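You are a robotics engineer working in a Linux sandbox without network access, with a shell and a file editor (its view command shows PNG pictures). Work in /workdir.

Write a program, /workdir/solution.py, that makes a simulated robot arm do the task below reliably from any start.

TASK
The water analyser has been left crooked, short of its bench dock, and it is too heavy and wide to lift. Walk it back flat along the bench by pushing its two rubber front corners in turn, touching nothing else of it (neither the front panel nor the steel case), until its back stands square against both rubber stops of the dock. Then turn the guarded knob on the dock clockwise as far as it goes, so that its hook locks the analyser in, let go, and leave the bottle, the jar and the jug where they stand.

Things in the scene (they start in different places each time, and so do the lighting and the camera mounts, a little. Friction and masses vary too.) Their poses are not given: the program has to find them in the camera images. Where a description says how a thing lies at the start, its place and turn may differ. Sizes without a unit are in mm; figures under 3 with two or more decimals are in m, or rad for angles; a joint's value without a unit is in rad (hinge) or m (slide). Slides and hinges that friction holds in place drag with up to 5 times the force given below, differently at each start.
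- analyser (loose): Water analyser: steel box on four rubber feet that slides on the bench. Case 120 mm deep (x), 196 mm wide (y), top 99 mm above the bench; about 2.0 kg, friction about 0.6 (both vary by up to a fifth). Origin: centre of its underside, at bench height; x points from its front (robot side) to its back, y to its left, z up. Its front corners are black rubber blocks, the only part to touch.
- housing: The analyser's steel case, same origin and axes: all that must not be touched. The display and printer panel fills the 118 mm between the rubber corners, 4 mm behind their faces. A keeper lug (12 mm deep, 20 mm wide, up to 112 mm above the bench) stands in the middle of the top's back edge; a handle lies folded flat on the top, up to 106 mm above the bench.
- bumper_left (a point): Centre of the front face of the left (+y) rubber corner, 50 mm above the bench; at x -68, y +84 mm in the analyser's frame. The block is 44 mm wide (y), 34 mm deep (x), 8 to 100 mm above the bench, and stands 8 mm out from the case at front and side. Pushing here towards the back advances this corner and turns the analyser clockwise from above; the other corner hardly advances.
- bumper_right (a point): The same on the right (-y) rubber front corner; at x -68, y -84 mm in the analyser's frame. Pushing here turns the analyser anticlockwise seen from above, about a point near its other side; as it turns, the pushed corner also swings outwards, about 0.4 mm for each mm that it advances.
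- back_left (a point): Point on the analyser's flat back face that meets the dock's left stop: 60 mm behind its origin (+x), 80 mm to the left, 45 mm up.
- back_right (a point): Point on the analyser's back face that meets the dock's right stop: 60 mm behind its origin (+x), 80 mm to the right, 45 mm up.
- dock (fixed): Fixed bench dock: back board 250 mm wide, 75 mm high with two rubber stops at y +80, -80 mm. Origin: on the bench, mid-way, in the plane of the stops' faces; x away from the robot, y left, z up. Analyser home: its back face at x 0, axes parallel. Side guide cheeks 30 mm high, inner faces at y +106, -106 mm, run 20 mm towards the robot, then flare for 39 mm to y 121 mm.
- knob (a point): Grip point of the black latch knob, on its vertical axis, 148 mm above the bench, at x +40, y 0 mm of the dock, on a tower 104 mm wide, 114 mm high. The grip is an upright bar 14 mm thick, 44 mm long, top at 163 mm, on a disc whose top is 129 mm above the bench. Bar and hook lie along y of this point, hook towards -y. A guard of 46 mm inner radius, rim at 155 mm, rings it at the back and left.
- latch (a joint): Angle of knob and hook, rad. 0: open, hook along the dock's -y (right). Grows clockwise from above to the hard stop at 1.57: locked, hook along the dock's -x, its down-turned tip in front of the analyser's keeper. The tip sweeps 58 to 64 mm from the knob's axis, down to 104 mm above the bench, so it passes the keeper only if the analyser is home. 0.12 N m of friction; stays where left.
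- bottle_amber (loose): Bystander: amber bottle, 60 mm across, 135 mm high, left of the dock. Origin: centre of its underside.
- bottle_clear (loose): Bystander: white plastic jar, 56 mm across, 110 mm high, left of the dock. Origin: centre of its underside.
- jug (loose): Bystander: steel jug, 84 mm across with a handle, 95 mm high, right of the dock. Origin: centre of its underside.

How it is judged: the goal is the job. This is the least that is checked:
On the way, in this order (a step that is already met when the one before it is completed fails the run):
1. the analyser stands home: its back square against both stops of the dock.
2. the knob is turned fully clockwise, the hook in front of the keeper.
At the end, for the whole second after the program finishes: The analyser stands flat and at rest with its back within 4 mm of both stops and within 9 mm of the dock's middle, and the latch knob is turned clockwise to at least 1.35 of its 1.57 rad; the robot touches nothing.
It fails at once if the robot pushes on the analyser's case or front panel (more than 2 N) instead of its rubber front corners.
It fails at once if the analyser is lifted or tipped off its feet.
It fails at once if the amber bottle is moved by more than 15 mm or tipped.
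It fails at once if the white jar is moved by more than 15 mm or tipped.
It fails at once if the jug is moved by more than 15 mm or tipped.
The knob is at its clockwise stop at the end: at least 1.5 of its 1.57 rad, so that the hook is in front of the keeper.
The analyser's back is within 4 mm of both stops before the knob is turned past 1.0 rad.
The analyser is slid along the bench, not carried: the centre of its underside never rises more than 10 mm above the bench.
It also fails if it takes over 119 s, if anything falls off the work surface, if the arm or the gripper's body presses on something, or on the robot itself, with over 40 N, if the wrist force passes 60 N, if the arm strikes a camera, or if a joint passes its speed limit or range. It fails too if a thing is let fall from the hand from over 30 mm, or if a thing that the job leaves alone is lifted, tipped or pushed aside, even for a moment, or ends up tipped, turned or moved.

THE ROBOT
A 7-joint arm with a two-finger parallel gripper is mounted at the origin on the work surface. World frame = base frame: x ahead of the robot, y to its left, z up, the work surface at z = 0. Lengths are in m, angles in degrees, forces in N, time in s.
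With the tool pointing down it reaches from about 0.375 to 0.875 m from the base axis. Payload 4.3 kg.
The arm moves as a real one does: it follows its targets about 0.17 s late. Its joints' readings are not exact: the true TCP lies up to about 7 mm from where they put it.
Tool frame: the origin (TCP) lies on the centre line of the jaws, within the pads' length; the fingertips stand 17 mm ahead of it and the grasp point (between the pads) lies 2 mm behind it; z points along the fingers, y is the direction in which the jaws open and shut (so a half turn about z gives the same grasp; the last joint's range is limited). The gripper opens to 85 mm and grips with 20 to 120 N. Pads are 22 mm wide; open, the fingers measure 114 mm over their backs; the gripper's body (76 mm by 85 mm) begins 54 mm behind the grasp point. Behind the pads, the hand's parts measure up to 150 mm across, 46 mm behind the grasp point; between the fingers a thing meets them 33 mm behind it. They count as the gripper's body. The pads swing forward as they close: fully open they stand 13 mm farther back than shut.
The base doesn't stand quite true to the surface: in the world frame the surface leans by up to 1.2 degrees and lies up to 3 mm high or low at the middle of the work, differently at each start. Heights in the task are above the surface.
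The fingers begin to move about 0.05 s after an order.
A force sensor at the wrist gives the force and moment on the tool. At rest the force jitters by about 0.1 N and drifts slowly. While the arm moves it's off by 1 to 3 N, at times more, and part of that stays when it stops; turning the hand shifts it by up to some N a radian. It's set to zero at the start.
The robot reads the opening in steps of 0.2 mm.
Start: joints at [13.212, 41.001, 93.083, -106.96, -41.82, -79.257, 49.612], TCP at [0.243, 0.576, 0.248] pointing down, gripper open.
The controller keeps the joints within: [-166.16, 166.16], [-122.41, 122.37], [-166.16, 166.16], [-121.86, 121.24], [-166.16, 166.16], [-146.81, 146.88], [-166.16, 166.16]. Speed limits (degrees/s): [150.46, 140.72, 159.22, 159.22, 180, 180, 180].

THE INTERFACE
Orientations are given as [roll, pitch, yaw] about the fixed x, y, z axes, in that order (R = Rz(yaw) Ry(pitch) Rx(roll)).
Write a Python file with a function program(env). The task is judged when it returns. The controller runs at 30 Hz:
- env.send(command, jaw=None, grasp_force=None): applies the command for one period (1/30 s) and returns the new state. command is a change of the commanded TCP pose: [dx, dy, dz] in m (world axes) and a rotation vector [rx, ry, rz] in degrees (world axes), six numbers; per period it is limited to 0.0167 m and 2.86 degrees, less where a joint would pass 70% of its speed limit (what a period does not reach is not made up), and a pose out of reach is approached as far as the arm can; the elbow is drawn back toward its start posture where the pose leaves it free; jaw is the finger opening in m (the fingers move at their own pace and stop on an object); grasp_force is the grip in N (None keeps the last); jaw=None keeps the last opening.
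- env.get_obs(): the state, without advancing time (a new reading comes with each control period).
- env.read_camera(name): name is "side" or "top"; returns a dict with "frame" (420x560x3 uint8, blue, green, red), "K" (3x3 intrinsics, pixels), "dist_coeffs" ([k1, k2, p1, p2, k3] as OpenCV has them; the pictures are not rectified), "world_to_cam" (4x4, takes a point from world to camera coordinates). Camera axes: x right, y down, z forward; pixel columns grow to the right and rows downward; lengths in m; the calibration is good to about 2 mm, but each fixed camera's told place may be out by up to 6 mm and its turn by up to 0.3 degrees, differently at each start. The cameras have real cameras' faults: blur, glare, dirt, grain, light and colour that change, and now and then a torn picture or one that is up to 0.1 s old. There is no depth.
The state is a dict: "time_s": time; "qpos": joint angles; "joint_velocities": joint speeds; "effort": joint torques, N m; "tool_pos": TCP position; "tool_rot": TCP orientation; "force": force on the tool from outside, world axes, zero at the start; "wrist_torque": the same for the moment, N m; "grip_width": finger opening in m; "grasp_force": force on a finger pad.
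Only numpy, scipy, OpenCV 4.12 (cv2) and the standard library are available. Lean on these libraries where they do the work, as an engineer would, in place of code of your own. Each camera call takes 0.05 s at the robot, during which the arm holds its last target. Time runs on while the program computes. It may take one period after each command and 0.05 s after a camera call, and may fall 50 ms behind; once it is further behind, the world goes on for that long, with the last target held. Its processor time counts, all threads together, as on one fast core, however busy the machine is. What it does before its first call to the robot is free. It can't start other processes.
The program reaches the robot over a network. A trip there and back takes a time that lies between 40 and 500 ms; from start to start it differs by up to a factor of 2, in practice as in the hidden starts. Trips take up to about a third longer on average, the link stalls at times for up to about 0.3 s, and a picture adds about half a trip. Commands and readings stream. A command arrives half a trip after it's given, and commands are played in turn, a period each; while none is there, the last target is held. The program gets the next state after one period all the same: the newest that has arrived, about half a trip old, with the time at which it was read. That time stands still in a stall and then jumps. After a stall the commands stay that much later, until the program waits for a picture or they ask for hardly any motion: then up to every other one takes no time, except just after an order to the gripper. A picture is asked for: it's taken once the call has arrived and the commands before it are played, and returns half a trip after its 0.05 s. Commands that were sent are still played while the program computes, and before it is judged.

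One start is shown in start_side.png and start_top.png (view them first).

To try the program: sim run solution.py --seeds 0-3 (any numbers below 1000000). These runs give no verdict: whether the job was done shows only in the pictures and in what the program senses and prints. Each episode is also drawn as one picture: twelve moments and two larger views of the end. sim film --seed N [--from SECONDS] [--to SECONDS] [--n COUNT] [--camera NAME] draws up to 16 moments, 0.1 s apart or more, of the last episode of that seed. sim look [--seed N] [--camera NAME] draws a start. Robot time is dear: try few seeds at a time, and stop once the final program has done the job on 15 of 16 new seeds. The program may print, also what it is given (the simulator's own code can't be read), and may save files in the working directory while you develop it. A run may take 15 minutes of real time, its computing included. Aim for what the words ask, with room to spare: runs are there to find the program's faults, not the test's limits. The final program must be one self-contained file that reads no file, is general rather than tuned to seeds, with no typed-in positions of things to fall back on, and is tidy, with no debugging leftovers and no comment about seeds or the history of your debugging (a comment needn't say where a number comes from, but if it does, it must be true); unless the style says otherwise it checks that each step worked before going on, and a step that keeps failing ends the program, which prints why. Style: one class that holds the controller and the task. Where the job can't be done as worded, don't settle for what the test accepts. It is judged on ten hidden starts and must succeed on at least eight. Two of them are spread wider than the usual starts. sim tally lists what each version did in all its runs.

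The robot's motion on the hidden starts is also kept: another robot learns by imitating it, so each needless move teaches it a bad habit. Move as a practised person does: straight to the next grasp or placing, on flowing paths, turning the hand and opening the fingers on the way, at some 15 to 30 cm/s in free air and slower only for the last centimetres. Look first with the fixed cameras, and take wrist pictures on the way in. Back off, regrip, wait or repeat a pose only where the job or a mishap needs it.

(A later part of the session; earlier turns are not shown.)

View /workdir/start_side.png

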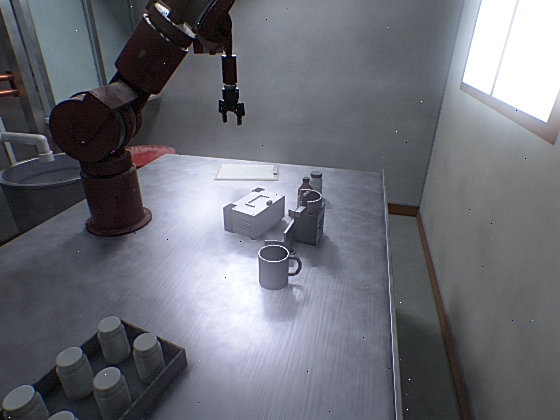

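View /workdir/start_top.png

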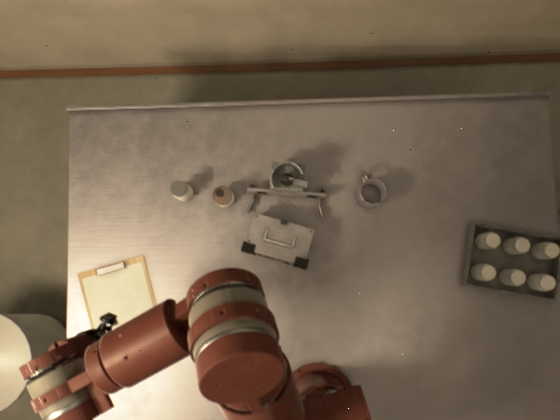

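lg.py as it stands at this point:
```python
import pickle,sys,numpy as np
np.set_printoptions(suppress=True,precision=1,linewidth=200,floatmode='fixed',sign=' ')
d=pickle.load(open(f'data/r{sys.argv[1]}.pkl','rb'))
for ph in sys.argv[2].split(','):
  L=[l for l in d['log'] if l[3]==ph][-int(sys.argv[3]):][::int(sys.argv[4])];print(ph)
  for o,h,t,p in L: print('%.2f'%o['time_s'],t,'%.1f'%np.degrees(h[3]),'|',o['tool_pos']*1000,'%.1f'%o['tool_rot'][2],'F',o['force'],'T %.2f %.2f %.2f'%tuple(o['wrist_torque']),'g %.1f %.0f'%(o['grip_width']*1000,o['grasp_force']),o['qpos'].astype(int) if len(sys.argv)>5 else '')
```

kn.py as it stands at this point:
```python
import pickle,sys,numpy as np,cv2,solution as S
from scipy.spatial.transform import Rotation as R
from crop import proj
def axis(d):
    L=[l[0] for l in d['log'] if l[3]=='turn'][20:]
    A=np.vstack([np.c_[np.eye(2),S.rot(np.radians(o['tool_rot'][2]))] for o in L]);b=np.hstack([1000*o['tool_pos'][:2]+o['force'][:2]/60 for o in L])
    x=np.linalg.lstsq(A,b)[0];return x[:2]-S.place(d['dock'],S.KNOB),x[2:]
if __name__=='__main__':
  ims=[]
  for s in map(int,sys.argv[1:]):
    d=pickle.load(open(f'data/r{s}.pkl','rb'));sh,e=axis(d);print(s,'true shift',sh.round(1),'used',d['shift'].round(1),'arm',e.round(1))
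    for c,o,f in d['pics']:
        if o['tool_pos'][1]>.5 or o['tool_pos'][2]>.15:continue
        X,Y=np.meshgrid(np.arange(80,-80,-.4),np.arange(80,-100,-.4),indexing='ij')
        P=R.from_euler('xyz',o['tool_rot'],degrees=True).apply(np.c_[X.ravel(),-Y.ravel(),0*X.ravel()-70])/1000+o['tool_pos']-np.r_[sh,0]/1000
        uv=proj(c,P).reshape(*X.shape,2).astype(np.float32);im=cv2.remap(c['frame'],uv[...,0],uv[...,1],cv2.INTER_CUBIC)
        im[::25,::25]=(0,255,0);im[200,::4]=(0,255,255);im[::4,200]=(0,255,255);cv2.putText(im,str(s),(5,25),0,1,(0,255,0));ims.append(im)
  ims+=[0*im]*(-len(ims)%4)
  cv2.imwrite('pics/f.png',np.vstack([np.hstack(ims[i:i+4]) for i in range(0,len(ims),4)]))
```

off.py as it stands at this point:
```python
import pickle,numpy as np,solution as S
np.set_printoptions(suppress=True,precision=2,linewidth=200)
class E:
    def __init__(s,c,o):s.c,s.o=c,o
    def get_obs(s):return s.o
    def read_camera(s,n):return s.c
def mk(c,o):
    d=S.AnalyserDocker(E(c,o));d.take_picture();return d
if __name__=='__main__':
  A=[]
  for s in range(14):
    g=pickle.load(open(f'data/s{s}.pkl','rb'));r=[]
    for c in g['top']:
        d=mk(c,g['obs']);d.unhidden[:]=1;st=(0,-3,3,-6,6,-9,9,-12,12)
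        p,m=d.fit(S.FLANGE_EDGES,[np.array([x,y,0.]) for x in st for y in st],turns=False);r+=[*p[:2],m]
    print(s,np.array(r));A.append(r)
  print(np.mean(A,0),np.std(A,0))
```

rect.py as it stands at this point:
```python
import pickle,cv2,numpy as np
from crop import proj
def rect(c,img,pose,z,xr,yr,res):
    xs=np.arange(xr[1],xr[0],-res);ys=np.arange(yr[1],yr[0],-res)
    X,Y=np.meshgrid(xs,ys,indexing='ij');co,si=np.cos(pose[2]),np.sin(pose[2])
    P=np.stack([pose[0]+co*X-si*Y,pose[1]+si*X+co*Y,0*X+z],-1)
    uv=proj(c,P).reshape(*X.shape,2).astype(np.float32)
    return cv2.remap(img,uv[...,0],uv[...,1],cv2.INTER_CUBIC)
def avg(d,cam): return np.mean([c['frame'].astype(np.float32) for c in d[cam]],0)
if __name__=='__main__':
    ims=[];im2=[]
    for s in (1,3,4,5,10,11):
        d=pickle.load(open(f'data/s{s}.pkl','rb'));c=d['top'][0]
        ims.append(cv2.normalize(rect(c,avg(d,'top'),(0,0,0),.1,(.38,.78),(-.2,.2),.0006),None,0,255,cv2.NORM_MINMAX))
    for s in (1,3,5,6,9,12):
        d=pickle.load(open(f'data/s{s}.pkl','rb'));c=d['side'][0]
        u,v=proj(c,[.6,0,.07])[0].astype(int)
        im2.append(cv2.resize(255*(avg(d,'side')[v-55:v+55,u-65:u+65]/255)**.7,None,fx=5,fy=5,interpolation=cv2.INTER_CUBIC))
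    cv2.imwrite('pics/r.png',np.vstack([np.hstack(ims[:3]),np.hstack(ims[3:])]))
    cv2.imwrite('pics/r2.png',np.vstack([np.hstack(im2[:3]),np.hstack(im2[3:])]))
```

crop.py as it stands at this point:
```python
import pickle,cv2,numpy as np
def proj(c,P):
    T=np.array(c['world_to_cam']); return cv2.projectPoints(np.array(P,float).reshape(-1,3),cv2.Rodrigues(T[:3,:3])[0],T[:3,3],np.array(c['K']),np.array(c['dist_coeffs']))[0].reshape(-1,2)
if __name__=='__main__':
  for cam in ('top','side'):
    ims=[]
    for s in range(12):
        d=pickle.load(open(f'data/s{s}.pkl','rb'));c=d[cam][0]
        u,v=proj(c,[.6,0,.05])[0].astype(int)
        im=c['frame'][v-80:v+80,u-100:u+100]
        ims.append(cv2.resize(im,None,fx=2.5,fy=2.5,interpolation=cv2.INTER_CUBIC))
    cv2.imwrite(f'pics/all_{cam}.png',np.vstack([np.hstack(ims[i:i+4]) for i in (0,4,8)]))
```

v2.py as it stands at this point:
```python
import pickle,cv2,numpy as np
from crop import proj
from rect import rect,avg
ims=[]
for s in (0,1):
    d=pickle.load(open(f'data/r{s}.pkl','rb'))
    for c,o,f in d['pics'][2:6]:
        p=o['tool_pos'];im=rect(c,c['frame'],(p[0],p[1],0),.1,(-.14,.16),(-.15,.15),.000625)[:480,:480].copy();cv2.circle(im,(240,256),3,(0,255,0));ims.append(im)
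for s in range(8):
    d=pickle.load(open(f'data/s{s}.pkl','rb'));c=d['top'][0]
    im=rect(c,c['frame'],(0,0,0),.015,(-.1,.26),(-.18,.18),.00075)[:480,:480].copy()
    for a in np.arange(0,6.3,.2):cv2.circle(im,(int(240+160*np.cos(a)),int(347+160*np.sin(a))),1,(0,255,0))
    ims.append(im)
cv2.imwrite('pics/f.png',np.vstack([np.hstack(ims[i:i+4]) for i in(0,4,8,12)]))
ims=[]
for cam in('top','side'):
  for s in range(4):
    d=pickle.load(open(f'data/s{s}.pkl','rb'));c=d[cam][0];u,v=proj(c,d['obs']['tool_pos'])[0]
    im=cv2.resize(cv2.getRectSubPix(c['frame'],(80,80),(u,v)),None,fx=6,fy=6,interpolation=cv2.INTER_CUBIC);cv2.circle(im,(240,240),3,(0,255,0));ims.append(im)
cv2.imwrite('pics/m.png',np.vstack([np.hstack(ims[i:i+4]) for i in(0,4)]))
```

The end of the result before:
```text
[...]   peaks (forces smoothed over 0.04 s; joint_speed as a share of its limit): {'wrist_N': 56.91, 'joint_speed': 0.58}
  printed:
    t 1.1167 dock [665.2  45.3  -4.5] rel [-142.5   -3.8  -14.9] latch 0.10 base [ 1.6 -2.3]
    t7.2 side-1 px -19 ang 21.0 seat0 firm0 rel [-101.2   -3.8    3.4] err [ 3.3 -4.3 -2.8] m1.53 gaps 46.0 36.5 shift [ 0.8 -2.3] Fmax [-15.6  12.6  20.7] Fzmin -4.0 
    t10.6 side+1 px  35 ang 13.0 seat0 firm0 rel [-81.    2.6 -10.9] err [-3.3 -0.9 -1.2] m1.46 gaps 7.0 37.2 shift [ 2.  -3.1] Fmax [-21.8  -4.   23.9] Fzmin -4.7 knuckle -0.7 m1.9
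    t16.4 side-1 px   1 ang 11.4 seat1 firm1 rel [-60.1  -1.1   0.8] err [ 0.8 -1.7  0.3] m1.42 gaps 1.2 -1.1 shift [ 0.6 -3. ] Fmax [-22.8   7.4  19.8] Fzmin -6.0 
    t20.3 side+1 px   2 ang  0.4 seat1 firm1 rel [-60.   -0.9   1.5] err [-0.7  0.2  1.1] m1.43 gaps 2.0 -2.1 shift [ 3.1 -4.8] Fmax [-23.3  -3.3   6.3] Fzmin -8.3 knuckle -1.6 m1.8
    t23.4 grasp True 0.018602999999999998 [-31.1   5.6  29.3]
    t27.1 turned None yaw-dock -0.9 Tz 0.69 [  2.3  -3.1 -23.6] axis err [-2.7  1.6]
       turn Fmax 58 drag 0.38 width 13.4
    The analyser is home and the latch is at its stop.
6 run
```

```bash
cd /workdir; for s in 5 2; do python3 lg.py $s grasp 9 2;python3 lg.py $s turn 400 3; done; python3 lg.py 3 push3 75 2 q; python3 kn.py 0 1 2 3 4 5
cat > hk.py <<'E'
import pickle,numpy as np,cv2,solution as S
from off import mk
from rect import rect,avg
ims=[]
for s in range(14):
    g=pickle.load(open(f'data/s{s}.pkl','rb'));c=g['top'][0];d=mk(c,g['obs']);d.survey()
    im=rect(c,avg(g,'top'),(*S.place(d.dock,S.KNOB)/1000,d.dock[2]),.124,(-.05,.05),(-.08,.04),.0003)[:333,:400];im=cv2.normalize(im,None,0,300,cv2.NORM_MINMAX).clip(0,255).astype(np.uint8).copy()
    for p in S.place(np.r_[0,0,-np.pi/2-d.latch],S.HOOK_EDGES[:,:2]):cv2.circle(im,(int((40-p[1])/.3),int((50-p[0])/.3)),1,(0,255,0),-1)
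    cv2.circle(im,(133,166),2,(0,0,255));cv2.putText(im,'%d %.2f'%(s,d.latch),(5,25),0,.7,(0,255,0));ims.append(im)
ims.append(0*im);cv2.imwrite('pics/m.png',np.vstack([np.hstack(ims[i:i+5]) for i in(0,5,10)]))
E
python3 hk.py
```

View /workdir/pics/m.png

```text
grasp
23.13 [ 710.3   37.2  161.0] 79.8 | [ 711.7   38.5  161.4] 79.8 F [-0.1 -0.2 -0.1] T -0.01 -0.01 0.01 g 30.4 0 
23.16 [ 710.3   37.2  161.0] 79.8 | [ 711.6   38.4  161.6] 79.8 F [-0.2 -0.2 -0.3] T -0.01 -0.00 0.01 g 29.1 0 
23.26 [ 710.3   37.2  161.0] 79.8 | [ 711.1   37.9  162.2] 79.8 F [-6.2  2.6  1.9] T 0.53 1.18 -0.06 g 24.6 3 
23.33 [ 710.2   37.2  161.0] 79.8 | [ 709.9   38.2  162.1] 79.7 F [-20.4   4.9  22.5] T 0.88 4.11 -0.14 g 21.6 11 
23.40 [ 710.0   37.3  161.1] 79.8 | [ 708.8   38.4  162.0] 79.8 F [-31.0   5.4  29.6] T 1.04 6.20 -0.19 g 18.6 16 
turn
23.43 [ 709.9   37.3  161.2] 79.8 | [ 708.3   38.5  161.9] 79.8 F [-38.1   7.4  36.3] T 1.40 7.65 -0.23 g 17.2 20 
23.51 [ 708.4   38.1  161.8] 79.3 | [ 707.3   38.8  162.0] 79.8 F [-41.4   6.0  37.8] T 1.11 8.18 -0.22 g 15.1 21 
23.60 [ 707.3   38.5  162.1] 78.2 | [ 707.1   38.8  162.0] 79.8 F [-42.5   6.5  36.3] T 1.24 8.38 -0.24 g 14.6 22 
23.71 [ 706.7   38.8  162.4] 76.8 | [ 707.0   38.9  162.0] 79.8 F [-41.5   6.1  34.7] T 1.15 8.16 -0.21 g 14.6 21 
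23.83 [ 706.3   38.9  162.6] 75.5 | [ 706.4   39.0  162.1] 79.5 F [-29.6   0.7  22.5] T 0.19 5.87 -0.14 g 13.5 21 
23.93 [ 706.0   38.9  162.7] 73.9 | [ 706.1   39.0  162.3] 78.7 F [-19.3   0.7   6.9] T 0.19 3.82 0.17 g 13.5 21 
24.02 [ 705.9   39.0  162.7] 71.6 | [ 706.0   39.0  162.4] 77.7 F [-11.0   0.5  -6.1] T 0.23 2.21 0.38 g 13.4 22 
24.13 [ 705.8   39.0  162.5] 68.6 | [ 705.8   39.0  162.5] 76.3 F [ -4.4  -0.5 -14.6] T 0.04 0.96 0.39 g 13.4 22 
24.23 [ 705.7   39.0  162.4] 64.9 | [ 705.8   39.1  162.5] 74.7 F [ -1.4  -0.9 -17.5] T -0.15 0.41 0.39 g 13.4 22 
24.33 [ 705.7   39.1  162.2] 60.6 | [ 705.8   39.1  162.5] 72.8 F [ -0.5  -1.2 -15.2] T -0.24 0.23 0.37 g 13.4 22 
24.41 [ 705.7   39.1  162.2] 56.1 | [ 705.7   39.1  162.5] 70.8 F [ -0.1  -1.2 -13.7] T -0.25 0.21 0.38 g 13.4 22 
24.53 [ 705.7   39.1  162.1] 51.6 | [ 705.7   39.1  162.4] 66.8 F [  1.6  -1.2 -11.6] T -0.16 -0.09 0.38 g 13.4 23 
24.62 [ 705.7   39.1  162.1] 47.1 | [ 705.7   39.1  162.4] 63.7 F [  1.6  -1.2 -11.3] T -0.19 -0.04 0.39 g 13.4 23 
24.72 [ 705.7   39.2  162.1] 42.6 | [ 705.7   38.8  162.3] 59.5 F [  2.3  14.2   3.0] T 2.75 -0.11 0.42 g 13.4 25 
24.82 [ 705.8   39.2  162.2] 38.4 | [ 705.7   38.9  162.1] 54.8 F [  1.9  11.1  35.3] T 2.23 -0.01 0.41 g 13.4 29 
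24.93 [ 705.8   39.3  162.5] 36.3 | [ 705.6   38.9  162.1] 50.4 F [  5.2  11.0  34.9] T 2.20 -0.69 0.41 g 13.4 29 
25.03 [ 705.8   39.4  162.7] 34.6 | [ 705.5   38.9  162.0] 45.6 F [ 10.4  10.9  39.0] T 2.23 -1.62 0.41 g 13.4 29 
25.12 [ 705.8   39.4  162.8] 33.3 | [ 705.5   38.9  162.1] 41.7 F [ 11.4  11.1  32.8] T 2.32 -1.76 0.42 g 13.4 29 
25.23 [ 705.9   39.4  162.9] 31.5 | [ 705.5   38.9  162.1] 38.6 F [ 11.8  10.9  28.0] T 2.29 -1.89 0.41 g 13.4 28 
25.32 [ 705.9   39.4  163.0] 29.1 | [ 705.5   39.2  162.2] 36.3 F [11.1 -4.7 12.3] T -0.86 -1.75 0.37 g 13.4 26 
25.43 [ 705.9   39.3  162.9] 26.1 | [ 705.5   39.1  162.6] 34.4 F [  8.6  -1.0 -24.3] T -0.15 -1.24 0.39 g 13.4 22 
25.52 [ 705.9   39.3  162.6] 22.6 | [ 705.6   39.1  162.6] 32.6 F [  4.5  -2.2 -26.2] T -0.39 -0.46 0.38 g 13.4 22 
25.61 [ 705.9   39.3  162.3] 19.3 | [ 705.7   39.1  162.5] 30.9 F [  1.9  -2.9 -21.0] T -0.57 -0.01 0.36 g 13.4 22 
25.73 [ 705.9   39.2  162.2] 15.2 | [ 705.7   39.1  162.5] 27.6 F [  1.0  -3.0 -16.4] T -0.50 0.20 0.38 g 13.4 23 
25.82 [ 705.9   39.2  162.1] 10.7 | [ 705.7   39.1  162.5] 24.8 F [  1.2  -2.2 -15.1] T -0.32 0.19 0.37 g 13.4 23 
25.93 [ 705.9   39.2  162.1] 6.2 | [ 705.7   39.1  162.5] 21.5 F [  0.8  -1.6 -15.2] T -0.28 0.27 0.37 g 13.4 23 
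26.00 [ 705.9   39.1  162.1] 2.6 | [ 705.7   39.1  162.5] 18.8 F [  0.7  -1.8 -15.6] T -0.28 0.28 0.36 g 13.4 23 
26.11 [ 705.9   39.1  162.0] -0.0 | [ 705.7   38.9  162.4] 14.4 F [ 1.3  6.5 -6.1] T 1.36 0.13 0.38 g 13.4 24 
26.22 [ 705.8   39.1  162.1] -2.0 | [ 705.7   38.8  162.1] 9.8 F [-1.1 12.5 29.8] T 2.51 0.54 0.38 g 13.4 29 
26.32 [ 705.8   39.1  162.4] -2.9 | [ 705.7   38.9  162.1] 5.6 F [  1.9  11.1  34.4] T 2.28 -0.03 0.38 g 13.4 30 
26.43 [ 705.8   39.2  162.6] -3.4 | [ 705.7   38.8  162.1] 2.4 F [  2.7  12.4  26.8] T 2.58 -0.09 0.38 g 13.4 29 
26.53 [ 705.8   39.2  162.7] -4.1 | [ 705.6   38.9  162.2] -0.3 F [  2.2   9.7  24.2] T 2.05 -0.02 0.37 g 13.4 28 
26.62 [ 705.8   39.2  162.8] -4.8 | [ 705.7   39.1  162.5] -1.9 F [ -1.5  -4.1 -15.4] T -0.73 0.75 0.35 g 13.4 23 
26.73 [ 705.8   39.2  162.6] -5.6 | [ 705.7   39.1  162.5] -3.0 F [  2.1  -2.0 -21.4] T -0.29 0.02 0.34 g 13.4 23 
26.83 [ 705.8   39.2  162.3] -6.3 | [ 705.6   39.1  162.6] -3.7 F [  3.0  -4.4 -23.6] T -0.76 -0.16 0.35 g 13.4 22 
26.93 [ 705.8   39.1  162.2] -7.0 | [ 705.7   39.2  162.6] -4.3 F [  2.9  -3.6 -22.3] T -0.69 -0.14 0.41 g 13.4 23 
27.03 [ 705.8   39.1  162.1] -7.7 | [ 705.7   39.1  162.6] -5.1 F [  2.2  -2.9 -23.0] T -0.53 -0.02 0.63 g 13.4 27 
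grasp
19.77 [685.0  -3.1 161.0] 79.7 | [686.4  -1.9 162.3] 79.7 F [ 0.3 -0.1  0.1] T 0.01 0.01 0.01 g 25.8 0 
19.84 [685.0  -3.1 161.0] 79.7 | [685.9  -2.1 162.2] 79.7 F [ 0.0 -0.2  0.0] T 0.01 0.01 -0.00 g 22.7 0 
19.94 [685.0  -3.1 161.0] 79.7 | [685.6  -2.6 161.7] 79.7 F [ 0.3  0.3 -0.3] T -0.00 0.00 -0.01 g 18.1 0 
19.98 [685.0  -3.1 161.0] 79.7 | [685.5  -2.8 161.5] 79.7 F [ 0.1  0.1 -0.4] T 0.00 0.01 0.01 g 16.1 0 
20.05 [685.0  -3.1 161.0] 79.7 | [685.2  -2.9 161.4] 79.6 F [-3.8  3.0 17.2] T 0.63 0.75 -0.37 g 13.5 24 
turn
20.15 [685.0  -3.1 161.0] 79.7 | [685.2  -2.8 161.5] 79.6 F [-3.1  0.7  0.2] T 0.15 0.66 -0.35 g 13.5 22 
20.23 [685.0  -2.9 161.2] 79.2 | [685.2  -2.8 161.5] 79.6 F [-3.0  0.5  7.0] T 0.07 0.66 -0.36 g 13.5 23 
20.34 [685.0  -2.8 161.3] 78.0 | [685.1  -2.7 161.5] 79.6 F [-2.8  0.3  4.8] T 0.12 0.58 -0.36 g 13.5 23 
20.43 [685.0  -2.8 161.4] 76.2 | [685.1  -2.7 161.5] 79.6 F [-2.9  1.1  5.7] T 0.21 0.62 -0.35 g 13.5 23 
20.50 [685.0  -2.8 161.5] 73.6 | [685.1  -2.7 161.4] 79.6 F [-2.9  1.1  5.6] T 0.23 0.62 -0.34 g 13.5 23 
20.59 [685.0  -2.8 161.5] 70.3 | [685.1  -2.7 161.5] 79.6 F [-2.8  1.0  5.2] T 0.24 0.62 -0.35 g 13.5 23 
20.73 [685.0  -2.7 161.6] 66.4 | [685.1  -2.7 161.5] 79.6 F [-2.7  1.0  4.3] T 0.22 0.56 -0.35 g 13.5 23 
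20.84 [685.0  -2.7 161.6] 61.9 | [685.1  -2.6 161.5] 79.3 F [-1.6  0.4  2.4] T 0.13 0.37 -0.23 g 13.5 21 
20.94 [685.0  -2.7 161.6] 57.4 | [685.1  -2.6 161.5] 78.4 F [-1.3  0.4  1.6] T 0.10 0.35 0.21 g 13.5 21 
21.04 [685.0  -2.7 161.6] 52.9 | [685.0  -2.7 161.5] 76.9 F [-0.6  1.1 -1.0] T 0.08 0.24 0.57 g 13.5 22 
21.10 [685.0  -2.7 161.5] 48.4 | [685.0  -2.6 161.5] 75.7 F [ 0.5  0.2 -2.0] T -0.03 0.08 0.56 g 13.5 22 
21.18 [685.0  -2.7 161.5] 43.9 | [685.0  -2.7 161.5] 73.6 F [ 0.1 -0.2 -3.1] T -0.04 0.04 0.56 g 13.5 22 
21.27 [685.0  -2.6 161.5] 39.4 | [685.0  -2.6 161.5] 70.7 F [ 0.8  0.3 -4.1] T -0.07 -0.02 0.56 g 13.5 22 
21.41 [685.0  -2.6 161.5] 34.9 | [685.0  -2.6 161.5] 65.5 F [ 1.2 -0.7 -4.2] T -0.07 -0.04 0.58 g 13.5 22 
21.53 [685.0  -2.6 161.4] 30.4 | [684.9  -3.0 161.3] 60.2 F [  2.9  17.1  18.4] T 3.34 -0.36 0.57 g 13.5 26 
21.65 [685.1  -2.5 161.6] 27.0 | [684.9  -2.9 161.2] 55.2 F [  6.5  10.9  39.4] T 2.17 -1.20 0.58 g 13.5 29 
21.74 [685.1  -2.5 161.8] 25.6 | [684.8  -2.9 161.2] 51.1 F [ 10.3  11.6  39.9] T 2.30 -1.85 0.58 g 13.5 29 
21.81 [685.1  -2.4 162.0] 24.3 | [684.7  -2.9 161.1] 48.1 F [ 13.4  11.0  40.7] T 2.32 -2.42 0.60 g 13.5 29 
21.94 [685.2  -2.5 162.1] 22.9 | [684.7  -2.9 161.2] 42.1 F [ 14.0  10.3  38.0] T 2.25 -2.51 0.59 g 13.5 29 
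22.01 [685.2  -2.5 162.2] 21.6 | [684.7  -2.9 161.2] 39.1 F [ 13.1  10.7  40.7] T 2.32 -2.27 0.60 g 13.5 29 
22.12 [685.2  -2.5 162.3] 20.2 | [684.8  -2.9 161.2] 34.2 F [ 12.3  10.9  41.8] T 2.28 -2.20 0.60 g 13.5 29 
22.25 [685.3  -2.5 162.4] 18.9 | [684.7  -2.9 161.2] 29.3 F [ 12.5  11.8  37.5] T 2.58 -2.29 0.59 g 13.5 29 
22.32 [685.3  -2.6 162.4] 17.5 | [684.8  -2.8 161.2] 27.6 F [ 12.3   4.9  30.7] T 1.15 -2.22 0.57 g 13.5 28 
22.41 [685.2  -2.6 162.3] 15.7 | [684.9  -2.7 161.6] 25.8 F [  8.9  -3.8 -13.2] T -0.45 -1.50 0.54 g 13.5 23 
22.54 [685.2  -2.6 162.0] 13.2 | [684.9  -2.7 161.7] 23.7 F [  5.5  -1.9 -21.2] T -0.18 -0.89 0.55 g 13.5 23 
22.63 [685.2  -2.7 161.7] 10.0 | [684.9  -2.7 161.7] 22.4 F [  3.9  -2.6 -17.4] T -0.39 -0.60 0.54 g 13.5 24 
22.75 [685.2  -2.7 161.6] 6.1 | [684.9  -2.7 161.8] 20.8 F [  5.8  -3.1 -25.7] T -0.47 -0.96 0.55 g 13.5 23 
22.82 [685.2  -2.7 161.4] 2.6 | [684.9  -2.7 161.8] 19.8 F [  6.0  -1.8 -25.3] T -0.30 -0.94 0.56 g 13.5 23 
22.94 [685.2  -2.8 161.3] -0.2 | [684.9  -2.7 161.8] 18.2 F [  6.3  -2.2 -27.3] T -0.31 -1.02 0.55 g 13.5 23 
23.02 [685.2  -2.8 161.2] -2.3 | [684.9  -2.7 161.7] 16.8 F [  5.6  -2.4 -24.4] T -0.35 -0.91 0.55 g 13.5 23 
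23.14 [685.1  -2.8 161.1] -4.1 | [684.9  -2.7 161.7] 14.3 F [  3.4  -2.2 -16.6] T -0.26 -0.50 0.55 g 13.5 24 
23.24 [685.1  -2.8 161.1] -5.7 | [685.0  -2.7 161.6] 11.4 F [  1.9  -1.8 -12.6] T -0.21 -0.18 0.55 g 13.5 24 
23.32 [685.1  -2.8 161.1] -6.9 | [684.9  -2.7 161.6] 8.8 F [  1.7  -1.7 -12.4] T -0.20 -0.17 0.55 g 13.5 24 
23.45 [685.1  -2.8 161.2] -7.8 | [684.9  -2.7 161.6] 4.2 F [  1.7  -1.9 -12.2] T -0.23 -0.13 0.55 g 13.5 24 
23.52 [685.1  -2.8 161.2] -8.6 | [684.9  -2.7 161.6] 2.0 F [  1.2  -1.6 -12.3] T -0.24 -0.11 0.55 g 13.5 24 
23.65 [685.1  -2.8 161.2] -9.4 | [685.0  -2.7 161.6] -1.2 F [ 0.5 -0.1 -8.2] T 0.09 0.15 0.55 g 13.5 24 
23.73 [685.1  -2.8 161.2] -10.2 | [685.0  -2.7 161.5] -2.7 F [-4.5  0.5  3.1] T 0.29 1.04 0.55 g 13.5 25 
23.82 [685.0  -2.8 161.3] -11.0 | [685.0  -2.7 161.5] -4.3 F [-1.2 -1.3 -5.7] T -0.07 0.44 0.55 g 13.5 24 
23.92 [685.0  -2.8 161.3] -11.8 | [685.0  -2.7 161.5] -5.8 F [-1.9 -1.3 -2.0] T -0.08 0.52 0.54 g 13.5 25 
24.00 [685.0  -2.8 161.4] -12.6 | [685.0  -2.7 161.5] -6.8 F [-2.0 -1.2 -3.3] T -0.10 0.59 0.54 g 13.5 24 
24.12 [685.0  -2.8 161.4] -13.4 | [685.0  -2.7 161.5] -7.9 F [-2.6 -1.2 -1.4] T -0.13 0.74 0.59 g 13.5 25 
24.23 [685.0  -2.8 161.4] -14.2 | [685.0  -2.7 161.5] -8.9 F [-3.0 -1.2 -0.4] T -0.20 0.84 0.84 g 13.5 31 
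push3
16.33 [ 495.4   89.7   82.9] 1.6 | [ 484.8   88.2   81.8] 2.2 F [ 0.4 -0.5 -0.4] T -0.00 0.11 -0.00 g 0.0 0 [  30   37  -17 -115   22  -19   -5]
16.40 [ 495.6   89.8   82.9] 1.5 | [ 487.4   87.8   82.3] 2.0 F [-0.5 -0.7 -0.2] T -0.01 0.13 -0.01 g 0.0 0 [  30   37  -17 -115   22  -19   -5]
16.46 [ 495.8   89.9   82.9] 1.4 | [ 489.5   87.5   82.8] 1.9 F [-0.3 -0.7 -0.3] T -0.02 0.13 -0.01 g 0.0 0 [  30   37  -17 -115   22  -19   -5]
16.53 [ 496.1   90.0   82.9] 1.3 | [ 492.1   87.5   83.3] 1.9 F [-0.1 -0.4 -0.7] T -0.00 0.14 -0.00 g 0.0 0 [  30   37  -17 -115   23  -19   -5]
16.60 [ 496.3   90.1   82.9] 1.3 | [ 493.7   87.8   83.7] 1.8 F [-0.3 -0.1 -0.6] T -0.01 0.14 -0.00 g 0.0 0 [  30   37  -17 -114   23  -18   -5]
16.66 [ 496.5   90.2   82.9] 1.2 | [ 494.5   87.9   83.7] 1.6 F [-0.3 -0.5 -0.2] T -0.00 0.14 0.01 g 0.0 0 [  30   37  -17 -114   23  -18   -5]
16.74 [ 496.7   90.4   83.0] 1.1 | [ 495.1   88.0   83.5] 1.5 F [-0.1 -0.9 -0.4] T -0.02 0.14 -0.00 g 0.0 0 [  30   37  -17 -114   23  -18   -5]
16.79 [ 497.0   90.5   83.0] 1.1 | [ 495.3   88.3   83.3] 1.5 F [-0.3 -0.6 -0.5] T -0.02 0.14 -0.01 g 0.0 0 [  30   37  -17 -114   23  -18   -5]
16.86 [ 497.2   90.6   83.0] 1.0 | [ 495.4   88.8   83.0] 1.4 F [-0.4 -0.4 -0.6] T -0.01 0.15 -0.01 g 0.0 0 [  30   37  -17 -114   23  -18   -5]
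16.94 [ 497.4   90.7   83.1] 0.9 | [ 495.5   89.3   83.0] 1.4 F [-0.5  0.1 -0.3] T -0.01 0.14 -0.00 g 0.0 0 [  30   37  -17 -114   23  -18   -5]
17.00 [ 497.6   90.8   83.1] 0.8 | [ 495.7   89.5   83.1] 1.4 F [-0.1 -0.3 -0.2] T -0.01 0.14 0.00 g 0.0 0 [  30   37  -17 -114   23  -18   -5]
17.05 [ 497.9   90.9   83.1] 0.8 | [ 495.9   89.7   83.2] 1.3 F [-0.1 -0.2 -0.1] T -0.00 0.14 -0.01 g 0.0 0 [  30   37  -17 -114   23  -18   -5]
17.13 [ 498.1   91.0   83.1] 0.7 | [ 496.2   90.2   83.3] 1.3 F [ 0.1 -0.2 -0.3] T -0.00 0.14 0.00 g 0.0 0 [  30   37  -17 -114   23  -18   -5]
17.20 [ 498.3   91.1   83.2] 0.6 | [ 496.4   90.4   83.3] 1.2 F [ 0.3 -0.0 -0.1] T 0.00 0.14 -0.00 g 0.0 0 [  30   37  -17 -114   23  -18   -4]
17.26 [ 498.6   91.2   83.2] 0.6 | [ 496.6   90.6   83.4] 1.2 F [ 0.2 -0.4 -0.4] T -0.00 0.15 -0.01 g 0.0 0 [  30   37  -17 -114   23  -18   -4]
17.32 [ 498.8   91.3   83.2] 0.5 | [ 496.9   90.7   83.4] 1.1 F [ 0.2 -0.5 -0.2] T -0.01 0.15 -0.00 g 0.0 0 [  30   37  -17 -114   23  -18   -4]
17.40 [ 499.0   91.4   83.3] 0.4 | [ 497.5   90.8   83.5] 1.0 F [-0.4 -0.3 -0.4] T -0.01 0.15 -0.00 g 0.0 0 [  30   37  -17 -114   23  -18   -4]
17.47 [ 499.3   91.5   83.3] 0.3 | [ 497.9   90.8   83.6] 1.0 F [-0.2 -0.4 -0.4] T -0.01 0.17 -0.00 g 0.0 0 [  30   37  -17 -114   23  -18   -4]
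17.54 [ 499.5   91.6   83.3] 0.3 | [ 498.3   90.8   83.6] 0.9 F [-4.7 -0.7 -0.7] T -0.06 1.02 -0.00 g 0.0 2 [  30   38  -17 -114   23  -18   -4]
17.60 [ 499.7   91.7   83.3] 0.2 | [ 498.4   90.9   83.5] 0.8 F [-6.6 -0.6  0.7] T -0.06 1.34 -0.00 g 0.0 3 [  30   38  -17 -114   23  -18   -4]
17.64 [ 500.0   91.8   83.3] 0.1 | [ 498.5   90.9   83.5] 0.8 F [-8.0 -0.5  1.7] T -0.04 1.52 0.01 g -0.0 4 [  31   38  -17 -114   23  -18   -4]
17.73 [ 500.2   91.9   83.3] 0.1 | [ 498.6   90.9   83.4] 0.7 F [-10.2  -0.8   3.6] T -0.10 1.85 -0.00 g -0.0 5 [  31   38  -17 -114   23  -18   -4]
17.77 [ 500.4   92.0   83.3] -0.0 | [ 498.6   91.0   83.4] 0.6 F [-10.2  -1.2   3.9] T -0.16 1.85 -0.02 g -0.0 5 [  31   38  -17 -114   23  -18   -4]
17.87 [ 500.7   92.1   83.4] -0.1 | [ 498.7   91.0   83.4] 0.5 F [-12.8  -1.6   4.4] T -0.25 2.24 -0.04 g -0.0 6 [  31   38  -17 -114   23  -18   -4]
17.93 [ 500.9   92.2   83.4] -0.2 | [ 498.9   91.1   83.5] 0.4 F [-11.2  -0.7   3.8] T -0.07 2.06 0.01 g -0.0 6 [  31   38  -18 -114   23  -18   -4]
17.98 [ 501.1   92.3   83.4] -0.2 | [ 499.0   91.2   83.5] 0.4 F [-13.5  -1.5   4.0] T -0.24 2.47 -0.03 g -0.0 7 [  31   38  -18 -114   23  -18   -4]
18.06 [ 501.4   92.4   83.4] -0.3 | [ 499.1   91.2   83.4] 0.3 F [-14.2  -2.5   5.4] T -0.36 2.47 -0.07 g -0.0 7 [  31   38  -18 -114   23  -18   -3]
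18.13 [ 501.6   92.5   83.4] -0.4 | [ 499.1   91.3   83.4] 0.2 F [-15.8  -2.5   7.2] T -0.33 2.73 -0.07 g -0.0 8 [  31   38  -18 -114   23  -18   -3]
18.19 [ 501.8   92.6   83.5] -0.4 | [ 499.2   91.3   83.4] 0.1 F [-16.8  -3.1   8.3] T -0.41 2.89 -0.10 g -0.0 9 [  31   38  -18 -114   23  -18   -3]
18.24 [ 500.3   92.6   83.5] -0.4 | [ 499.2   91.3   83.3] 0.1 F [-18.0  -3.3   9.6] T -0.46 3.05 -0.10 g -0.0 9 [  31   38  -18 -114   23  -18   -3]
18.32 [ 499.8   92.6   83.5] -0.4 | [ 499.2   91.4   83.3] -0.0 F [-19.8  -3.4  11.5] T -0.52 3.30 -0.12 g -0.0 10 [  31   38  -18 -114   23  -18   -3]
18.41 [ 498.0   92.6   83.5] -0.4 | [ 499.3   91.4   83.3] -0.1 F [-21.8  -4.1  13.0] T -0.59 3.57 -0.13 g -0.0 11 [  31   38  -18 -114   23  -18   -3]
18.45 [ 494.5   92.6   83.5] -0.4 | [ 499.3   91.4   83.3] -0.2 F [-22.6  -4.1  13.6] T -0.63 3.70 -0.15 g -0.0 11 [  31   38  -18 -113   23  -19   -3]
18.51 [ 489.7   92.7   83.5] -0.4 | [ 499.4   91.4   83.3] -0.2 F [-23.8  -4.6  14.9] T -0.68 3.88 -0.16 g -0.0 12 [  31   38  -18 -113   23  -19   -3]
18.56 [ 485.1   92.7   83.5] -0.4 | [ 499.4   91.5   83.3] -0.3 F [-25.0  -4.6  15.6] T -0.71 4.04 -0.17 g -0.0 13 [  31   38  -18 -113   23  -19   -3]
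18.65 [ 481.8   92.7   83.5] -0.4 | [ 499.4   91.5   83.2] -0.4 F [-27.0  -4.9  17.4] T -0.79 4.33 -0.19 g -0.0 14 [  31   38  -18 -113   23  -19   -3]
18.71 [ 480.3   92.8   83.5] -0.4 | [ 499.4   91.5   83.2] -0.4 F [-25.8  -5.3  16.3] T -0.90 4.12 -0.22 g -0.0 13 [  31   38  -18 -113   23  -19   -3]
18.80 [ 479.9   92.8   83.5] -0.4 | [ 499.4   91.7   83.4] -0.5 F [-22.2 -10.4  10.0] T -1.87 3.76 -0.49 g 0.0 11 [  31   38  -18 -113   23  -19   -3]
0 true shift [-6.4 -4.4] used [-5.6 -7.8] arm [-2.7 -0.1]
1 true shift [  5.1 -14.1] used [  6.5 -15.8] arm [-0.9 -0. ]
2 true shift [-10.3  -4.5] used [-9.6 -4.9] arm [-0.  -0.1]
3 true shift [-3.5  2.3] used [ 2.5 -2. ] arm [-3.2  0. ]
4 true shift [ 4.5 -1.6] used [ 6.  -4.1] arm [-0.4 -0. ]
5 true shift [ 0.6 -3.1] used [ 3.1 -4.8] arm [-0. -0.]
```

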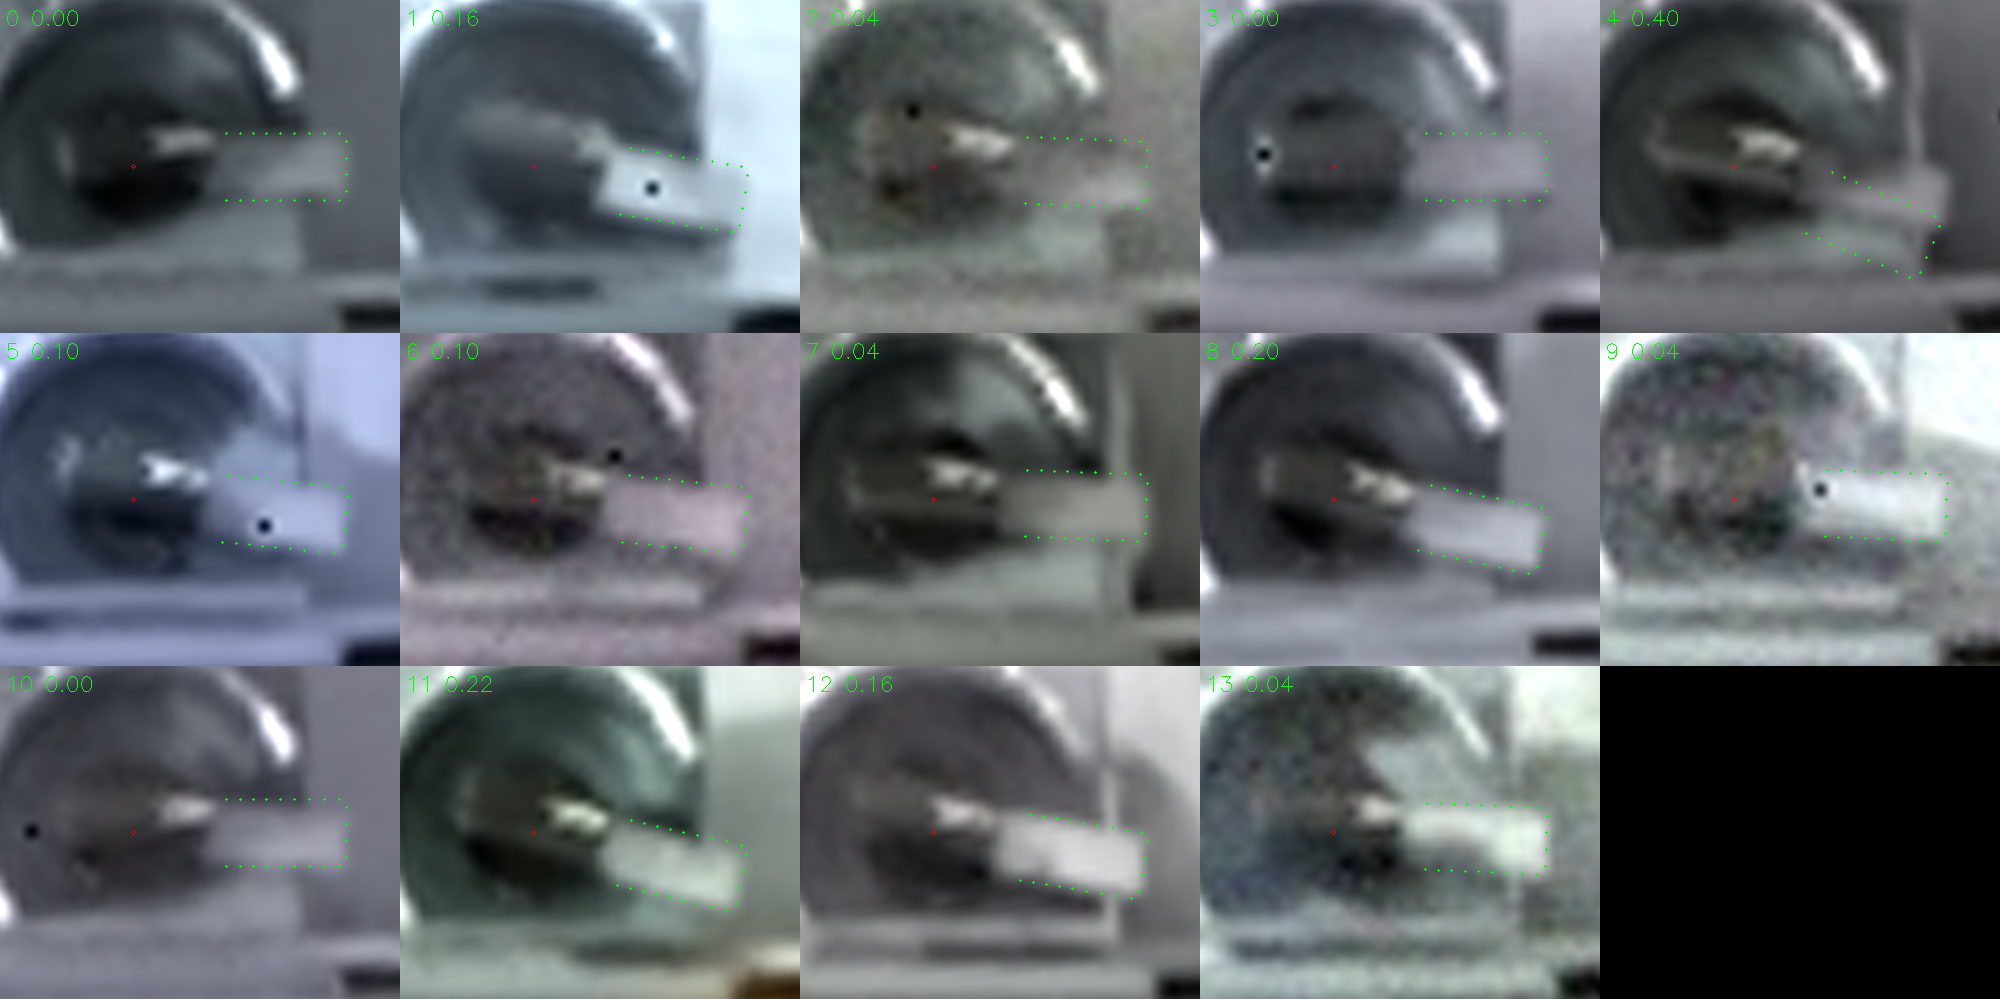

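```bash
cd /workdir; cat > an.py <<'E'
import pickle,sys,numpy as np,solution as S
from scipy.spatial.transform import Rotation as R
from kn import axis
from off import mk
def tip(o):return o['tool_pos']*1000+R.from_euler('xyz',o['tool_rot'],degrees=True).apply([0,0,17])
for s in map(int,sys.argv[1:]):
    d=pickle.load(open(f'data/r{s}.pkl','rb'));sh,e=axis(d);dock=d['dock'];out=f'{s} true {sh.round(1)} used-true {((d["shift"]-sh)@S.rot(dock[2])).round(1)}'
    pics=d['pics'][-len(d['ev'])-0:] 
    for i,(ev,pc) in enumerate(zip(d['ev'],pics)):
        L=[l[0] for l in d['log'] if l[3]==f'push{i}']
        out+=f' | s{ev[2]:+d}'
        if ev[5]: out+=' seatx %.1f'%(max(((tip(o)[:2]-sh-dock[:2])@S.rot(dock[2]))[0] for o in L[-25:])+139)
        if ev[2]>0:
            c,o,_=pc;m=mk(c,o);m.shift=sh.copy();m.register_hand();out+=' kn %.1f'%(m.shift-sh)[1]
            nx=[l[0] for l in d['log'] if abs(l[0]['time_s']-o['time_s'])<.6]
            out+=' v%.0f'%np.abs(o['joint_velocities']).max()
    print(out)
E
python3 an.py 0 1 2 3 4 5; python3 lg.py 2 turn 400 10 q;python3 lg.py 4 turn 400 6; python3 lg.py 3 reach 400 5 q
```

```text
0 true [-6.4 -4.4] used-true [ 1.3 -3.2] | s+1 kn -1.1 v1 | s-1 seatx 1.9 | s+1 seatx 2.6 kn -3.1 v1
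1 true [  5.1 -14.1] used-true [ 1.2 -1.9] | s-1 | s+1 kn 0.3 v0 | s-1 seatx 0.9 | s+1 seatx 0.7 kn -1.9 v1
2 true [-10.3  -4.5] used-true [ 0.8 -0.3] | s-1 | s+1 seatx 3.8 kn 0.0 v0 | s-1 seatx 2.8
3 true [-3.5  2.3] used-true [ 6.  -4.4] | s-1 | s+1 kn -1.8 v1 | s-1 seatx 3.2 | s+1 seatx 4.9 kn -4.2 v1
4 true [ 4.5 -1.6] used-true [ 1.8 -2.3] | s-1 | s+1 kn 0.6 v2 | s-1 seatx 1.9 | s+1 seatx 2.3 kn -2.2 v0
5 true [ 0.6 -3.1] used-true [ 2.7 -1.5] | s-1 | s+1 kn 0.3 v3 | s-1 seatx 3.1 | s+1 seatx 2.2 kn -1.8 v1
turn
20.15 [685.0  -3.1 161.0] 79.7 | [685.2  -2.8 161.5] 79.6 F [-3.1  0.7  0.2] T 0.15 0.66 -0.35 g 13.5 22 [-31  41  56 -94 -37 -64 -44]
20.43 [685.0  -2.8 161.4] 75.4 | [685.1  -2.8 161.4] 79.6 F [-2.9  1.0  5.8] T 0.21 0.63 -0.35 g 13.5 23 [-33  41  59 -95 -39 -65 -43]
20.80 [685.0  -2.7 161.6] 63.4 | [685.1  -2.7 161.5] 79.5 F [-1.9  0.6  2.9] T 0.13 0.43 -0.29 g 13.5 22 [-35  42  62 -96 -41 -66 -41]
21.10 [685.0  -2.7 161.5] 48.4 | [685.0  -2.6 161.5] 75.7 F [ 0.5  0.2 -2.0] T -0.03 0.08 0.56 g 13.5 22 [-36  43  64 -97 -41 -67 -36]
21.44 [685.0  -2.6 161.5] 33.4 | [685.0  -2.7 161.5] 64.1 F [ 1.0  0.1 -3.1] T 0.10 -0.07 0.56 g 13.5 22 [-36  43  64 -97 -42 -67 -24]
21.77 [685.1  -2.4 162.0] 24.7 | [684.8  -2.9 161.2] 49.6 F [ 11.8  11.2  40.4] T 2.34 -2.16 0.59 g 13.5 29 [-36  43  63 -97 -41 -67 -10]
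22.12 [685.2  -2.5 162.3] 20.2 | [684.8  -2.9 161.2] 34.2 F [ 12.3  10.9  41.8] T 2.28 -2.20 0.60 g 13.5 29 [-35  42  63 -96 -41 -66   4]
22.47 [685.2  -2.6 162.3] 15.0 | [684.9  -2.7 161.8] 24.8 F [  5.2  -1.2 -27.8] T -0.03 -0.84 0.54 g 13.5 23 [-35  42  63 -96 -41 -67  14]
22.79 [685.2  -2.7 161.4] 3.7 | [684.9  -2.7 161.7] 20.2 F [  5.5  -2.5 -24.9] T -0.35 -0.94 0.55 g 13.5 23 [-36  43  65 -97 -42 -67  19]
23.14 [685.1  -2.8 161.1] -4.1 | [684.9  -2.7 161.7] 14.3 F [  3.4  -2.2 -16.6] T -0.26 -0.50 0.55 g 13.5 24 [-37  43  66 -97 -43 -68  26]
23.46 [685.1  -2.8 161.2] -8.0 | [684.9  -2.7 161.6] 4.0 F [  1.7  -1.8 -12.2] T -0.23 -0.12 0.56 g 13.5 24 [-37  43  66 -97 -43 -68  36]
23.78 [685.0  -2.8 161.3] -10.7 | [685.0  -2.7 161.5] -3.8 F [-1.3 -0.3 -2.9] T 0.09 0.40 0.54 g 13.5 24 [-37  43  66 -97 -43 -68  44]
24.12 [685.0  -2.8 161.4] -13.4 | [685.0  -2.7 161.5] -7.9 F [-2.6 -1.2 -1.4] T -0.13 0.74 0.59 g 13.5 25 [-38  44  67 -97 -44 -69  49]
turn
23.68 [ 710.5  103.4  161.4] 59.5 | [ 710.2  105.2  162.2] 59.7 F [-17.2   4.0  17.8] T 1.07 3.30 0.43 g 18.0 21 
23.93 [ 709.8  105.0  162.1] 57.9 | [ 710.2  105.2  162.2] 59.7 F [-17.9   5.3  18.2] T 1.27 3.43 0.45 g 18.0 21 
24.14 [ 709.6  105.3  162.4] 53.5 | [ 710.1  105.2  162.2] 59.7 F [-15.9   4.9  14.9] T 1.20 3.05 0.44 g 18.0 21 
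24.34 [ 709.6  105.4  162.5] 46.2 | [ 709.9  105.4  162.4] 59.1 F [-6.6  0.4  1.7] T 0.31 1.33 0.54 g 18.0 24 
24.48 [ 709.6  105.4  162.5] 37.3 | [ 709.8  105.4  162.5] 57.5 F [-2.1 -0.9 -4.5] T 0.05 0.58 0.59 g 18.0 25 
24.73 [ 709.7  105.4  162.4] 28.3 | [ 709.7  105.5  162.6] 51.1 F [-0.4 -0.9 -8.1] T -0.06 0.26 0.60 g 18.0 25 
24.90 [ 709.8  105.4  162.4] 19.3 | [ 709.7  105.0  162.3] 44.8 F [  0.7  18.0  10.3] T 3.61 -0.11 0.63 g 18.0 26 
25.12 [ 709.8  105.6  162.6] 12.4 | [ 709.3  105.2  162.0] 35.0 F [ 12.3  12.2  29.8] T 2.38 -2.33 0.62 g 18.0 27 
25.34 [ 709.9  105.6  162.8] 7.3 | [ 709.4  105.1  162.0] 25.3 F [ 10.2  13.0  28.4] T 2.47 -1.94 0.64 g 18.0 27 
25.53 [ 709.9  105.6  162.9] 2.6 | [ 709.4  105.1  162.0] 17.2 F [  9.6  12.8  27.0] T 2.51 -1.87 0.62 g 18.0 27 
25.73 [ 709.9  105.6  162.9] -1.6 | [ 709.4  105.2  162.1] 11.2 F [  9.2  13.2  24.9] T 2.44 -1.85 0.63 g 18.0 27 
25.93 [ 709.8  105.6  162.9] -4.6 | [ 709.4  105.6  162.2] 6.0 F [ 8.7 -2.4 13.2] T -0.64 -1.60 0.58 g 18.0 26 
26.14 [ 709.8  105.6  162.8] -7.2 | [ 709.4  105.5  162.7] 1.1 F [  7.5  -0.4 -14.6] T -0.33 -1.25 0.59 g 18.0 25 
26.30 [ 709.8  105.5  162.5] -8.9 | [ 709.6  105.5  162.7] -1.9 F [  0.7  -0.0 -16.9] T -0.22 0.01 0.59 g 18.0 25 
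26.53 [ 709.7  105.5  162.3] -10.5 | [ 709.6  105.6  162.7] -5.5 F [ -0.0  -0.8 -20.4] T -0.31 0.14 0.58 g 18.0 25 
26.72 [ 709.7  105.5  162.2] -12.0 | [ 709.6  105.6  162.8] -7.5 F [ -0.4  -0.6 -22.1] T -0.32 0.23 0.57 g 18.0 25 
26.92 [ 709.7  105.5  162.1] -13.5 | [ 709.6  105.7  162.7] -9.2 F [ -2.3  -0.8 -19.1] T -0.43 0.60 0.56 g 18.0 25 
27.13 [ 709.6  105.6  162.1] -15.1 | [ 709.6  105.7  162.7] -10.9 F [ -3.7  -0.7 -17.1] T -0.42 0.88 0.57 g 18.0 25 
27.32 [ 709.6  105.6  162.1] -16.7 | [ 709.6  105.7  162.6] -12.4 F [ -4.4  -1.3 -14.0] T -0.49 1.09 0.58 g 18.0 25 
27.52 [ 709.6  105.6  162.1] -18.3 | [ 709.6  105.7  162.6] -13.9 F [ -5.0  -1.5 -13.6] T -0.48 1.13 0.57 g 18.0 25 
27.72 [ 709.6  105.6  162.2] -19.9 | [ 709.6  105.7  162.6] -15.5 F [ -4.4  -1.5 -14.0] T -0.47 1.09 0.58 g 18.0 25 
27.93 [ 709.6  105.6  162.2] -21.5 | [ 709.6  105.8  162.6] -17.2 F [ -4.6  -1.1 -14.0] T -0.45 1.07 0.57 g 18.0 25 
28.11 [ 709.6  105.6  162.2] -23.1 | [ 709.6  105.8  162.6] -18.6 F [ -4.5  -1.1 -14.7] T -0.44 1.08 0.57 g 18.0 25 
28.34 [ 709.5  105.7  162.1] -24.7 | [ 709.6  105.8  162.6] -20.5 F [ -4.2  -1.5 -14.2] T -0.45 1.06 0.58 g 18.0 25 
28.52 [ 709.5  105.7  162.2] -26.3 | [ 709.6  105.8  162.6] -21.9 F [ -4.5  -1.5 -13.7] T -0.48 1.10 0.83 g 18.0 33 
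reach
19.41 [ 479.8   92.8   83.5] -0.4 | [ 480.0   93.3   84.3] -0.4 F [ 0.1 -0.6 -0.1] T -0.00 0.13 -0.00 g 0.0 0 [  33   37  -18 -116   24  -17   -3]
19.58 [ 479.8   92.8   91.7] -0.4 | [ 480.1   93.3   84.3] -0.4 F [ 0.1 -0.6 -0.3] T -0.01 0.14 -0.01 g 0.0 0 [  33   37  -18 -116   24  -17   -3]
19.74 [ 480.7   92.4  129.1] -0.1 | [ 480.2   93.3   84.3] -0.4 F [ 0.2 -0.6 -0.2] T -0.01 0.14 -0.01 g 0.0 0 [  33   37  -18 -116   24  -17   -3]
19.93 [ 494.3   86.3  159.0] 6.0 | [ 478.8   92.0   86.9] -0.7 F [ 0.0 -0.5 -0.9] T 0.01 0.13 -0.00 g 0.0 0 [  33   37  -19 -116   24  -17   -3]
20.10 [ 519.7   75.2  174.6] 17.4 | [ 474.7   89.4  114.9] -0.2 F [-0.4 -1.1 -1.7] T -0.00 0.18 -0.01 g 0.0 0 [  35   34  -22 -115   22  -22   -1]
20.27 [ 545.6   64.1  189.6] 28.9 | [ 487.3   87.7  152.2] 4.9 F [-0.4 -0.1  0.4] T 0.02 0.16 -0.01 g 19.6 0 [  34   31  -22 -112   19  -28   -5]
20.42 [ 571.6   53.2  203.8] 40.5 | [ 507.4   81.4  170.1] 13.6 F [-0.4 -1.0 -0.7] T -0.03 0.13 0.00 g 35.9 0 [  28   29  -18 -109   16  -33  -13]
20.61 [ 597.5   42.4  208.9] 52.1 | [ 534.5   68.8  184.1] 25.4 F [ 0.3 -0.1  0.4] T -0.06 0.10 -0.01 g 35.9 0 [  18   27   -9 -105   10  -39  -23]
20.77 [ 623.3   31.8  206.2] 63.6 | [ 559.9   57.9  198.1] 36.9 F [-0.7 -0.8 -0.6] T -0.05 0.07 -0.00 g 35.9 0 [   9   27   -1 -101    5  -44  -31]
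20.93 [ 648.9   21.4  203.2] 75.2 | [ 586.5   48.0  209.8] 47.9 F [ 0.8  0.1  1.3] T -0.04 0.04 0.00 g 35.9 0 [  2  27   7 -97   0 -49 -39]
21.07 [ 673.4   11.4  199.9] 86.3 | [ 608.5   38.6  210.4] 57.7 F [-0.6  0.1 -0.2] T -0.05 0.03 -0.00 g 35.9 0 [ -3  29  13 -95  -4 -53 -46]
21.26 [ 684.3    6.9  192.9] 91.3 | [ 635.8   27.2  205.5] 70.5 F [-0.2  0.7 -0.7] T -0.03 0.02 0.01 g 35.9 0 [ -9  31  22 -91 -10 -57 -54]
21.44 [ 684.6    6.8  183.0] 91.4 | [ 663.6   16.5  201.7] 82.8 F [-0.5  0.8 -0.2] T -0.03 -0.02 -0.00 g 35.9 0 [-13  34  29 -88 -17 -61 -63]
21.57 [ 684.6    6.8  173.0] 91.4 | [ 678.6   11.6  197.2] 88.6 F [-0.0  0.2  0.0] T -0.01 -0.04 0.00 g 35.9 0 [-16  36  34 -87 -21 -62 -66]
21.75 [ 684.6    6.8  163.9] 91.4 | [ 686.2    8.5  190.4] 90.9 F [-0.2  0.1  0.1] T -0.00 -0.02 0.01 g 35.9 0 [-18  37  37 -87 -24 -62 -66]
21.93 [ 684.6    6.8  161.0] 91.4 | [ 684.4    7.1  179.8] 91.3 F [-0.5 -0.2  0.2] T 0.00 0.01 -0.01 g 35.9 0 [-20  38  40 -89 -27 -62 -64]
```

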